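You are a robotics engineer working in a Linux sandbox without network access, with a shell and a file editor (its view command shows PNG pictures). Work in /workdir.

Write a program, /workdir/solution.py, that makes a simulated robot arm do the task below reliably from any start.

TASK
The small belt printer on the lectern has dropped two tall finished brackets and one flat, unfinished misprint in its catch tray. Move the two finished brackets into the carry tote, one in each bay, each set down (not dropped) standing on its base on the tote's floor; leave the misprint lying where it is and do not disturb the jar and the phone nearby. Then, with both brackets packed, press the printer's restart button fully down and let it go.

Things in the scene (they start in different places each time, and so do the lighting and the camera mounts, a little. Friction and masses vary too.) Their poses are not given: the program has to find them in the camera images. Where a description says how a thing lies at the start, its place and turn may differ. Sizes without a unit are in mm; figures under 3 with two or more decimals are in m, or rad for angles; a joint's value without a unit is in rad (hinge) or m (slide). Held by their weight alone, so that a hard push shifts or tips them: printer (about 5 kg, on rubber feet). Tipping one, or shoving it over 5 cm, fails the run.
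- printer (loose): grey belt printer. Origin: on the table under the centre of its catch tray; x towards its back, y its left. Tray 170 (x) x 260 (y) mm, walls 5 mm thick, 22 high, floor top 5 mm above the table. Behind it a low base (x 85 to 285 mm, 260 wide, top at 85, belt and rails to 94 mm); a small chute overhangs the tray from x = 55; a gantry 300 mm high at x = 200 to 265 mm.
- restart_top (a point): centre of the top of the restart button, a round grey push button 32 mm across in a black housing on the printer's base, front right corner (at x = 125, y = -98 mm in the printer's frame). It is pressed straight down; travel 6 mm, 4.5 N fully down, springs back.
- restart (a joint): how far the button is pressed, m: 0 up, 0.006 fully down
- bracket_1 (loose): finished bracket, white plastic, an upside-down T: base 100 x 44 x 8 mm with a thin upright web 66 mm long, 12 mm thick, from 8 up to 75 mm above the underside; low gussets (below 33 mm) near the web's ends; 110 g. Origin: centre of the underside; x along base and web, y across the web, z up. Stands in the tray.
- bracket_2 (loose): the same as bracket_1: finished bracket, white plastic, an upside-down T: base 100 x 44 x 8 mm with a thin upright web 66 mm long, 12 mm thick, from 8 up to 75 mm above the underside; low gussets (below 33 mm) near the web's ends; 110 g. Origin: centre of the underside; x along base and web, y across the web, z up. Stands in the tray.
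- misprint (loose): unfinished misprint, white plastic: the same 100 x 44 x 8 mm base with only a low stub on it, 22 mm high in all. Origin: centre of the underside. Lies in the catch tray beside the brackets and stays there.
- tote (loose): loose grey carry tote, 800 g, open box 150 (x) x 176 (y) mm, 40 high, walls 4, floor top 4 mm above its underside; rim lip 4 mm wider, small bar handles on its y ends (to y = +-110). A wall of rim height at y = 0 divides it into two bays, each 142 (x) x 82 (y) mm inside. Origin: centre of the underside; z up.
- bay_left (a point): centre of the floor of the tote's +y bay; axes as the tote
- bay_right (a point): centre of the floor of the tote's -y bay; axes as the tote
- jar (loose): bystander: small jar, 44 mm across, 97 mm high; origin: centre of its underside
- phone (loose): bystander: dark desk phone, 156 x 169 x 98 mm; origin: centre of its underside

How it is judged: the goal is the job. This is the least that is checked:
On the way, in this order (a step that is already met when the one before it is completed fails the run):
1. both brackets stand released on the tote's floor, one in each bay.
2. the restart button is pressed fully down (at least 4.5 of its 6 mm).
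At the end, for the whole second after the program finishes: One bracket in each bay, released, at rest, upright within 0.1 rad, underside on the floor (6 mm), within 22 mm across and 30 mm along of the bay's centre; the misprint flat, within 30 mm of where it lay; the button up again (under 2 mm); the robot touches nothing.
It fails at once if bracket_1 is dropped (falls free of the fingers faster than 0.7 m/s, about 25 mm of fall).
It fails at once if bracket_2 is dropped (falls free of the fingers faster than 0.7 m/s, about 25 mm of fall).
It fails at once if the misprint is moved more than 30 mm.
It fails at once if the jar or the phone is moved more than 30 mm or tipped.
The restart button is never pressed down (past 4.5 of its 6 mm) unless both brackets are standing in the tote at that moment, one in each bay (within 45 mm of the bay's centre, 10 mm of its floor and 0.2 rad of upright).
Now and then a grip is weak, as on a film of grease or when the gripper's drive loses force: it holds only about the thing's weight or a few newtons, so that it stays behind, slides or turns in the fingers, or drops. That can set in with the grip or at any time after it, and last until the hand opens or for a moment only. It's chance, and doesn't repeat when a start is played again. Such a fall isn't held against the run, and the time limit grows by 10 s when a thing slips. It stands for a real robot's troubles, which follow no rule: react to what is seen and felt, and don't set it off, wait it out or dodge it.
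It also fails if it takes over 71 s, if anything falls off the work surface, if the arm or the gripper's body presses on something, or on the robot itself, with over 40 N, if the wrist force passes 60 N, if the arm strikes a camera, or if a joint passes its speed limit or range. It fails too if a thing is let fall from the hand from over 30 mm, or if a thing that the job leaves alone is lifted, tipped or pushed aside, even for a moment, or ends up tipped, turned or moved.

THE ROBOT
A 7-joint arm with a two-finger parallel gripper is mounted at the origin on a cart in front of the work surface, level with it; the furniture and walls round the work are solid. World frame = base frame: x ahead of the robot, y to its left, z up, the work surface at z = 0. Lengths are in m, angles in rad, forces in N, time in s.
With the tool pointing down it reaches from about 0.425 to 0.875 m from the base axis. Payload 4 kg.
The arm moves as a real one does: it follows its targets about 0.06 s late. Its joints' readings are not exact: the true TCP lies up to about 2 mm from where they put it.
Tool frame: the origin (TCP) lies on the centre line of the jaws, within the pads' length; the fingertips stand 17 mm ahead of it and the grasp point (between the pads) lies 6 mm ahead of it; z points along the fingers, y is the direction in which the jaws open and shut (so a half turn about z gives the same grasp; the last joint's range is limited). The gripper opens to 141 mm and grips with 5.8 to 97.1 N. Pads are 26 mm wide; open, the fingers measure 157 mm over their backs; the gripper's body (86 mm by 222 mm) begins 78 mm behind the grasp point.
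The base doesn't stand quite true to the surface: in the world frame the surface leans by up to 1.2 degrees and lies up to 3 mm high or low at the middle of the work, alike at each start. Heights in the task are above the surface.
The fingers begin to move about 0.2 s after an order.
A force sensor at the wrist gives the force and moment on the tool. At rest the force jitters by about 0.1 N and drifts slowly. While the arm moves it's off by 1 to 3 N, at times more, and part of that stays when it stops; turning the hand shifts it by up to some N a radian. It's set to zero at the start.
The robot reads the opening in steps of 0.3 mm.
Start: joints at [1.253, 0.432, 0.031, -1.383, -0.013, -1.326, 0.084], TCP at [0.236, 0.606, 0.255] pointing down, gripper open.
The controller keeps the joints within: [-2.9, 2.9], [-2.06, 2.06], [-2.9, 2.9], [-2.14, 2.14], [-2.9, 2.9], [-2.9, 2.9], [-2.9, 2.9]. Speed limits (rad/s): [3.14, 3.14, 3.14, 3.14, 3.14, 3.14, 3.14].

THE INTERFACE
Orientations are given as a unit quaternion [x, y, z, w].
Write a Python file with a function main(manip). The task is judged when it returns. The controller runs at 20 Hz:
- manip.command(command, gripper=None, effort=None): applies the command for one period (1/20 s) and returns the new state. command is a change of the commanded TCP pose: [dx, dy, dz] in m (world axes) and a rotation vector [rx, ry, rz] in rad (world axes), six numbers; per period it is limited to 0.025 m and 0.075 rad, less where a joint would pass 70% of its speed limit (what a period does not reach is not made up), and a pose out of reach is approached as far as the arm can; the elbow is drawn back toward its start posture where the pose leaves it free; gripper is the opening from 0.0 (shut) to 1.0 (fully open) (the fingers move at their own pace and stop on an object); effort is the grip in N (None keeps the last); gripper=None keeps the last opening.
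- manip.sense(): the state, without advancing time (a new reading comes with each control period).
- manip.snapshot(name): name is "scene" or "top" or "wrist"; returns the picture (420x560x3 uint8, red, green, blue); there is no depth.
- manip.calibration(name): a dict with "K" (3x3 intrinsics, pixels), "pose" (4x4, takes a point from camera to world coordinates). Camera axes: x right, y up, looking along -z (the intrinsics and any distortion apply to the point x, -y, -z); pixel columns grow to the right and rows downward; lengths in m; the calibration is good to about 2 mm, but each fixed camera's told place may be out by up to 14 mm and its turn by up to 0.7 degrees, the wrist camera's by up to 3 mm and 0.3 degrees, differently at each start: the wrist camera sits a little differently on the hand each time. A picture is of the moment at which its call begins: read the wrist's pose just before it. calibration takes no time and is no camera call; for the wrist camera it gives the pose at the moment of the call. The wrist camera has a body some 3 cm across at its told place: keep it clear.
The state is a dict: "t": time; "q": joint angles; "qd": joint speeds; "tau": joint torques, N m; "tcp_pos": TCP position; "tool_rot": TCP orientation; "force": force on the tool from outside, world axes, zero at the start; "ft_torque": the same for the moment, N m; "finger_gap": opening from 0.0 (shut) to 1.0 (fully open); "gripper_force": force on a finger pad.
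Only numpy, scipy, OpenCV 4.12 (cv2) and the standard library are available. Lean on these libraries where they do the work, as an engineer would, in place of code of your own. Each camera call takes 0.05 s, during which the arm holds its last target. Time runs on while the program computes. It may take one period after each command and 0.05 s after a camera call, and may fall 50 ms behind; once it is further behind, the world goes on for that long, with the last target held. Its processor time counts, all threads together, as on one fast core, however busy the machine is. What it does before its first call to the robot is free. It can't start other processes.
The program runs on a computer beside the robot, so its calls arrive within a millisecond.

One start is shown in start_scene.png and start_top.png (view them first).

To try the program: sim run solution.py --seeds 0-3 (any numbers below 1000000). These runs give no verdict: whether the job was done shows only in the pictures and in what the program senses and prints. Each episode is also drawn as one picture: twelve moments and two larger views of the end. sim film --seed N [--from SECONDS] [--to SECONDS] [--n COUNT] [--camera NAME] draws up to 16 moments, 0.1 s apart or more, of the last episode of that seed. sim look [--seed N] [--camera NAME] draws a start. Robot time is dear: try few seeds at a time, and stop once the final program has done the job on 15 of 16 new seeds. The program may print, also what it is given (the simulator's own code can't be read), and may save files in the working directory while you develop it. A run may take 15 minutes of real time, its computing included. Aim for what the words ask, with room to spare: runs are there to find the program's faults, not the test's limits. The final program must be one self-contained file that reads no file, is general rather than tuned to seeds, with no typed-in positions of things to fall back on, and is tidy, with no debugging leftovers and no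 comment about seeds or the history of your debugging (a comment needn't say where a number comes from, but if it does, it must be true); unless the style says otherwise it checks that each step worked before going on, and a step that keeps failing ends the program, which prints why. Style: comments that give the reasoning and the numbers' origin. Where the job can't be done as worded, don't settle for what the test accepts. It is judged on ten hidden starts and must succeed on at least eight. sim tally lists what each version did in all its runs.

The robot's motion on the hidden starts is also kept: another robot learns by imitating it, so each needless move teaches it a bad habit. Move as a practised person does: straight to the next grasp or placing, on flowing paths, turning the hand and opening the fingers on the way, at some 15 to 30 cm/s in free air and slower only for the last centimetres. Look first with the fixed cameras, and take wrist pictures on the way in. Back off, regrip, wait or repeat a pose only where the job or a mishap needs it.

View /workdir/start_scene.png

View /workdir/start_top.png

```bash
cd /workdir; ls -la; sim --help; sim run --help; sim look --help; sim film --help; nproc; python3 -c "import cv2,scipy,numpy;print(cv2.__version__,scipy.__version__,numpy.__version__)"
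```

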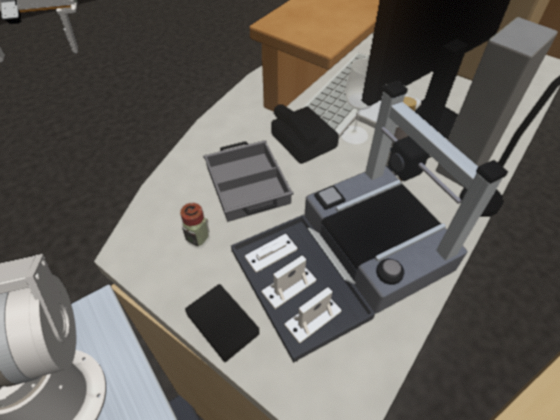

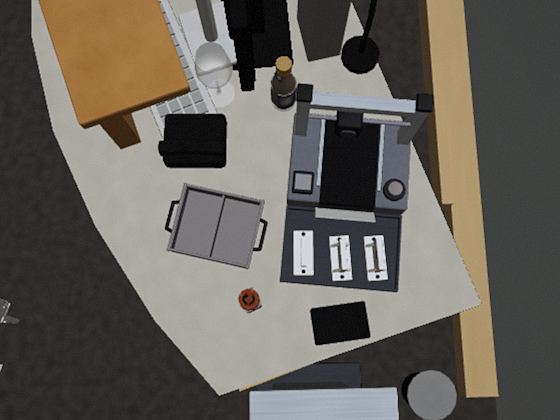

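```text
total 708
drwxr-xr-x  3 agent agent   4096 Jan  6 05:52 .
drwxr-xr-x 23 root  root    4096 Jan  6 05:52 ..
drwxr-xr-x  2 agent agent   4096 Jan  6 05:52 pics
-rw-r--r--  1 agent agent 336111 Jan  1  1970 start_scene.png
-rw-r--r--  1 agent agent 372310 Jan  1  1970 start_top.png
usage: sim [-h] {run,look,film,tally} ...

positional arguments:
  {run,look,film,tally}

options:
  -h, --help            show this help message and exit
usage: sim run [-h] [--seeds SEEDS] [--film] program

positional arguments:
  program

options:
  -h, --help     show this help message and exit
  --seeds SEEDS
  --film
usage: sim look [-h] [--seed SEED] [--camera CAMERA]

options:
  -h, --help       show this help message and exit
  --seed SEED
  --camera CAMERA
usage: sim film [-h] [--seed SEED] [--from START] [--to STOP] [--n N]
                [--camera CAMERA]

options:
  -h, --help       show this help message and exit
  --seed SEED
  --from START
  --to STOP
  --n N
  --camera CAMERA
4
4.12.0 1.16.1 2.3.5
```

```bash
cd /workdir; for s in 0 1 2; do sim look --seed $s; done; sim look --seed 0 --camera wrist; ls -la pics; sim tally
```

```text
picture: /workdir/pics/look_1.png
picture: /workdir/pics/look_2.png
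picture: /workdir/pics/look_3.png
picture: /workdir/pics/look_4.png
total 1372
drwxr-xr-x 2 agent agent   4096 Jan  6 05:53 .
drwxr-xr-x 3 agent agent   4096 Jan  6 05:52 ..
-rw-r--r-- 1 agent agent 334671 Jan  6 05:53 look_1.png
-rw-r--r-- 1 agent agent 340383 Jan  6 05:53 look_2.png
-rw-r--r-- 1 agent agent 343086 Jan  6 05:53 look_3.png
-rw-r--r-- 1 agent agent 370807 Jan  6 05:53 look_4.png
no runs yet
```

```bash
cd /workdir; mkdir -p dev data; cat > dev/cap.py <<'E'
import numpy as np, pickle, time, os
def main(manip):
    d={}
    d['s']=manip.sense()
    for n in ('scene','top','wrist'):
        d[n]=manip.snapshot(n); d[n+'_c']=manip.calibration(n)
    k=len([f for f in os.listdir('/workdir/data') if f.startswith('cap')])
    pickle.dump(d,open('/workdir/data/cap_%d_%d.pkl'%(time.time()*1000%1e9,os.getpid()),'wb'))
    np.set_printoptions(precision=4,suppress=True)
    print(d['s'])
    for n in ('scene','top','wrist'): print(n,d[n+'_c'])
E
sim run dev/cap.py --seeds 0-1; ls data
for s in 0 1 2 3 4 5 6 7; do sim look --seed $s --camera top; done
```

View /workdir/pics/look_4.png

```text
seed 0: ran (1.45 s)
  peaks (forces smoothed over 0.04 s; joint_speed as a share of its limit): {'wrist_N': 0.15, 'joint_speed': 0.0}
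  printed:
    {'t': 0.0, 'q': array([ 1.2497,  0.4325,  0.0342, -1.3834, -0.0132, -1.3235,  0.0852]), 'qd': array([-0.0002, -0.0009, -0.0003,  0.0007,  0.0012,  0.0015,  0.0003]), 'tau': array([  0.0644, -44.3431,  -2.0298,  18.7801,  -1.6203,  -0.0872,
             0.0418]), 'tcp_pos': array([0.2359, 0.6068, 0.2553]), 'tool_rot': array([ 0.8257,  0.5641,  0.0004, -0.0013]), 'force': array([0., 0., 0.]), 'ft_torque': array([-0.0021, -0.0014, -0.0031]), 'gripper_force': 0.0, 'finger_gap': 0.9997438087105038}
    scene {'K': array([[422.9242,   0.    , 281.2885],
           [  0.    , 422.9242, 207.6161],
           [  0.    ,   0.    ,   1.    ]]), 'pose': array([[ 0.7985,  0.4661, -0.381 ,  0.1706],
           [-0.6017,  0.5964, -0.5313, -0.3703],
           [-0.0204,  0.6535,  0.7567,  0.7345],
           [ 0.    ,  0.    ,  0.    ,  1.    ]])}
    top {'K': array([[631.7487,   0.    , 279.0856],
           [  0.    , 631.7487, 212.9887],
           [  0.    ,   0.    ,   1.    ]]), 'pose': array([[-0.0031,  0.9812, -0.193 ,  0.2711],
           [-1.    , -0.0026,  0.0032,  0.1135],
           [ 0.0027,  0.193 ,  0.9812,  1.3846],
           [ 0.    ,  0.    ,  0.    ,  1.    ]])}
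    wrist {'K': array([[343.1035,   0.    , 279.7076],
           [  0.    , 343.1035, 207.0546],
           [  0.    ,   0.    ,   1.    ]]), 'pose': array([[ 0.9313,  0.3555,  0.0792,  0.2512],
           [-0.3642,  0.9104,  0.1961,  0.6718],
           [-0.0024, -0.2115,  0.9774,  0.435 ],
           [ 0.    ,  0.    ,  0.    ,  1.    ]])}
seed 1: ran (1.45 s)
  peaks (forces smoothed over 0.04 s; joint_speed as a share of its limit): {'wrist_N': 0.15, 'joint_speed': 0.0}
  printed:
    {'t': 0.0, 'q': array([ 1.2497,  0.4325,  0.0342, -1.3834, -0.0132, -1.3235,  0.0852]), 'qd': array([ 0.    , -0.0005,  0.0021,  0.0017,  0.0013,  0.0006,  0.0007]), 'tau': array([  0.0704, -44.2978,  -2.0081,  18.834 ,  -1.58  ,  -0.0698,
             0.0411]), 'tcp_pos': array([0.2359, 0.6068, 0.2553]), 'tool_rot': array([ 0.8257,  0.5641,  0.0004, -0.0013]), 'force': array([0., 0., 0.]), 'ft_torque': array([ 0.0031, -0.0071,  0.0021]), 'gripper_force': 0.0, 'finger_gap': 0.9997438087105038}
    scene {'K': array([[422.9242,   0.    , 281.2885],
           [  0.    , 422.9242, 207.6161],
           [  0.    ,   0.    ,   1.    ]]), 'pose': array([[ 0.8002,  0.4463, -0.4006,  0.1902],
           [-0.5997,  0.6007, -0.5287, -0.3495],
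           [ 0.0047,  0.6634,  0.7483,  0.7297],
           [ 0.    ,  0.    ,  0.    ,  1.    ]])}
    top {'K': array([[631.7487,   0.    , 279.0856],
           [  0.    , 631.7487, 212.9887],
           [  0.    ,   0.    ,   1.    ]]), 'pose': array([[-0.0188,  0.9853, -0.1696,  0.2611],
           [-0.9998, -0.0186,  0.0024,  0.1058],
           [-0.0008,  0.1696,  0.9855,  1.3737],
           [ 0.    ,  0.    ,  0.    ,  1.    ]])}
    wrist {'K': array([[343.1035,   0.    , 279.7076],
           [  0.    , 343.1035, 207.0546],
           [  0.    ,   0.    ,   1.    ]]), 'pose': array([[ 0.9313,  0.3555,  0.0792,  0.2512],
           [-0.3642,  0.9104,  0.1961,  0.6718],
           [-0.0024, -0.2115,  0.9774,  0.435 ],
           [ 0.    ,  0.    ,  0.    ,  1.    ]])}
2 run
cap_214800968_921.pkl
cap_214801122_922.pkl
picture: /workdir/pics/look_5.png
picture: /workdir/pics/look_6.png
picture: /workdir/pics/look_7.png
picture: /workdir/pics/look_8.png
picture: /workdir/pics/look_9.png
picture: /workdir/pics/look_10.png
picture: /workdir/pics/look_11.png
picture: /workdir/pics/look_12.png
```

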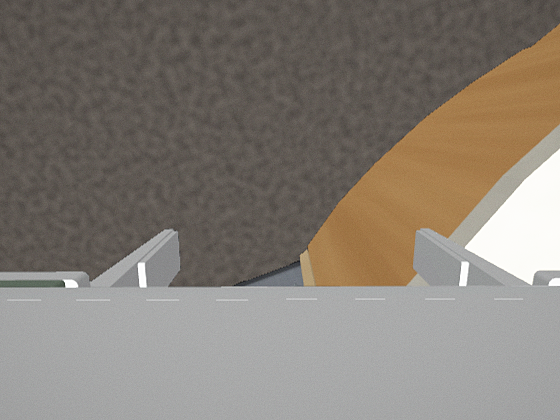

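```bash
cd /workdir; cat > dev/mont.py <<'E'
import sys,cv2,numpy as np
out=sys.argv[1]; nc=int(sys.argv[2]); ims=[cv2.imread(f) for f in sys.argv[3:]]
while len(ims)%nc: ims.append(ims[0]*0)
cv2.imwrite(out,np.vstack([np.hstack(ims[i:i+nc]) for i in range(0,len(ims),nc)]))
E
python3 dev/mont.py m.png 3 pics/look_{5..12}.png; python3 dev/mont.py m2.png 2 pics/look_{1..3}.png
```

View /workdir/m.png

View /workdir/m2.png

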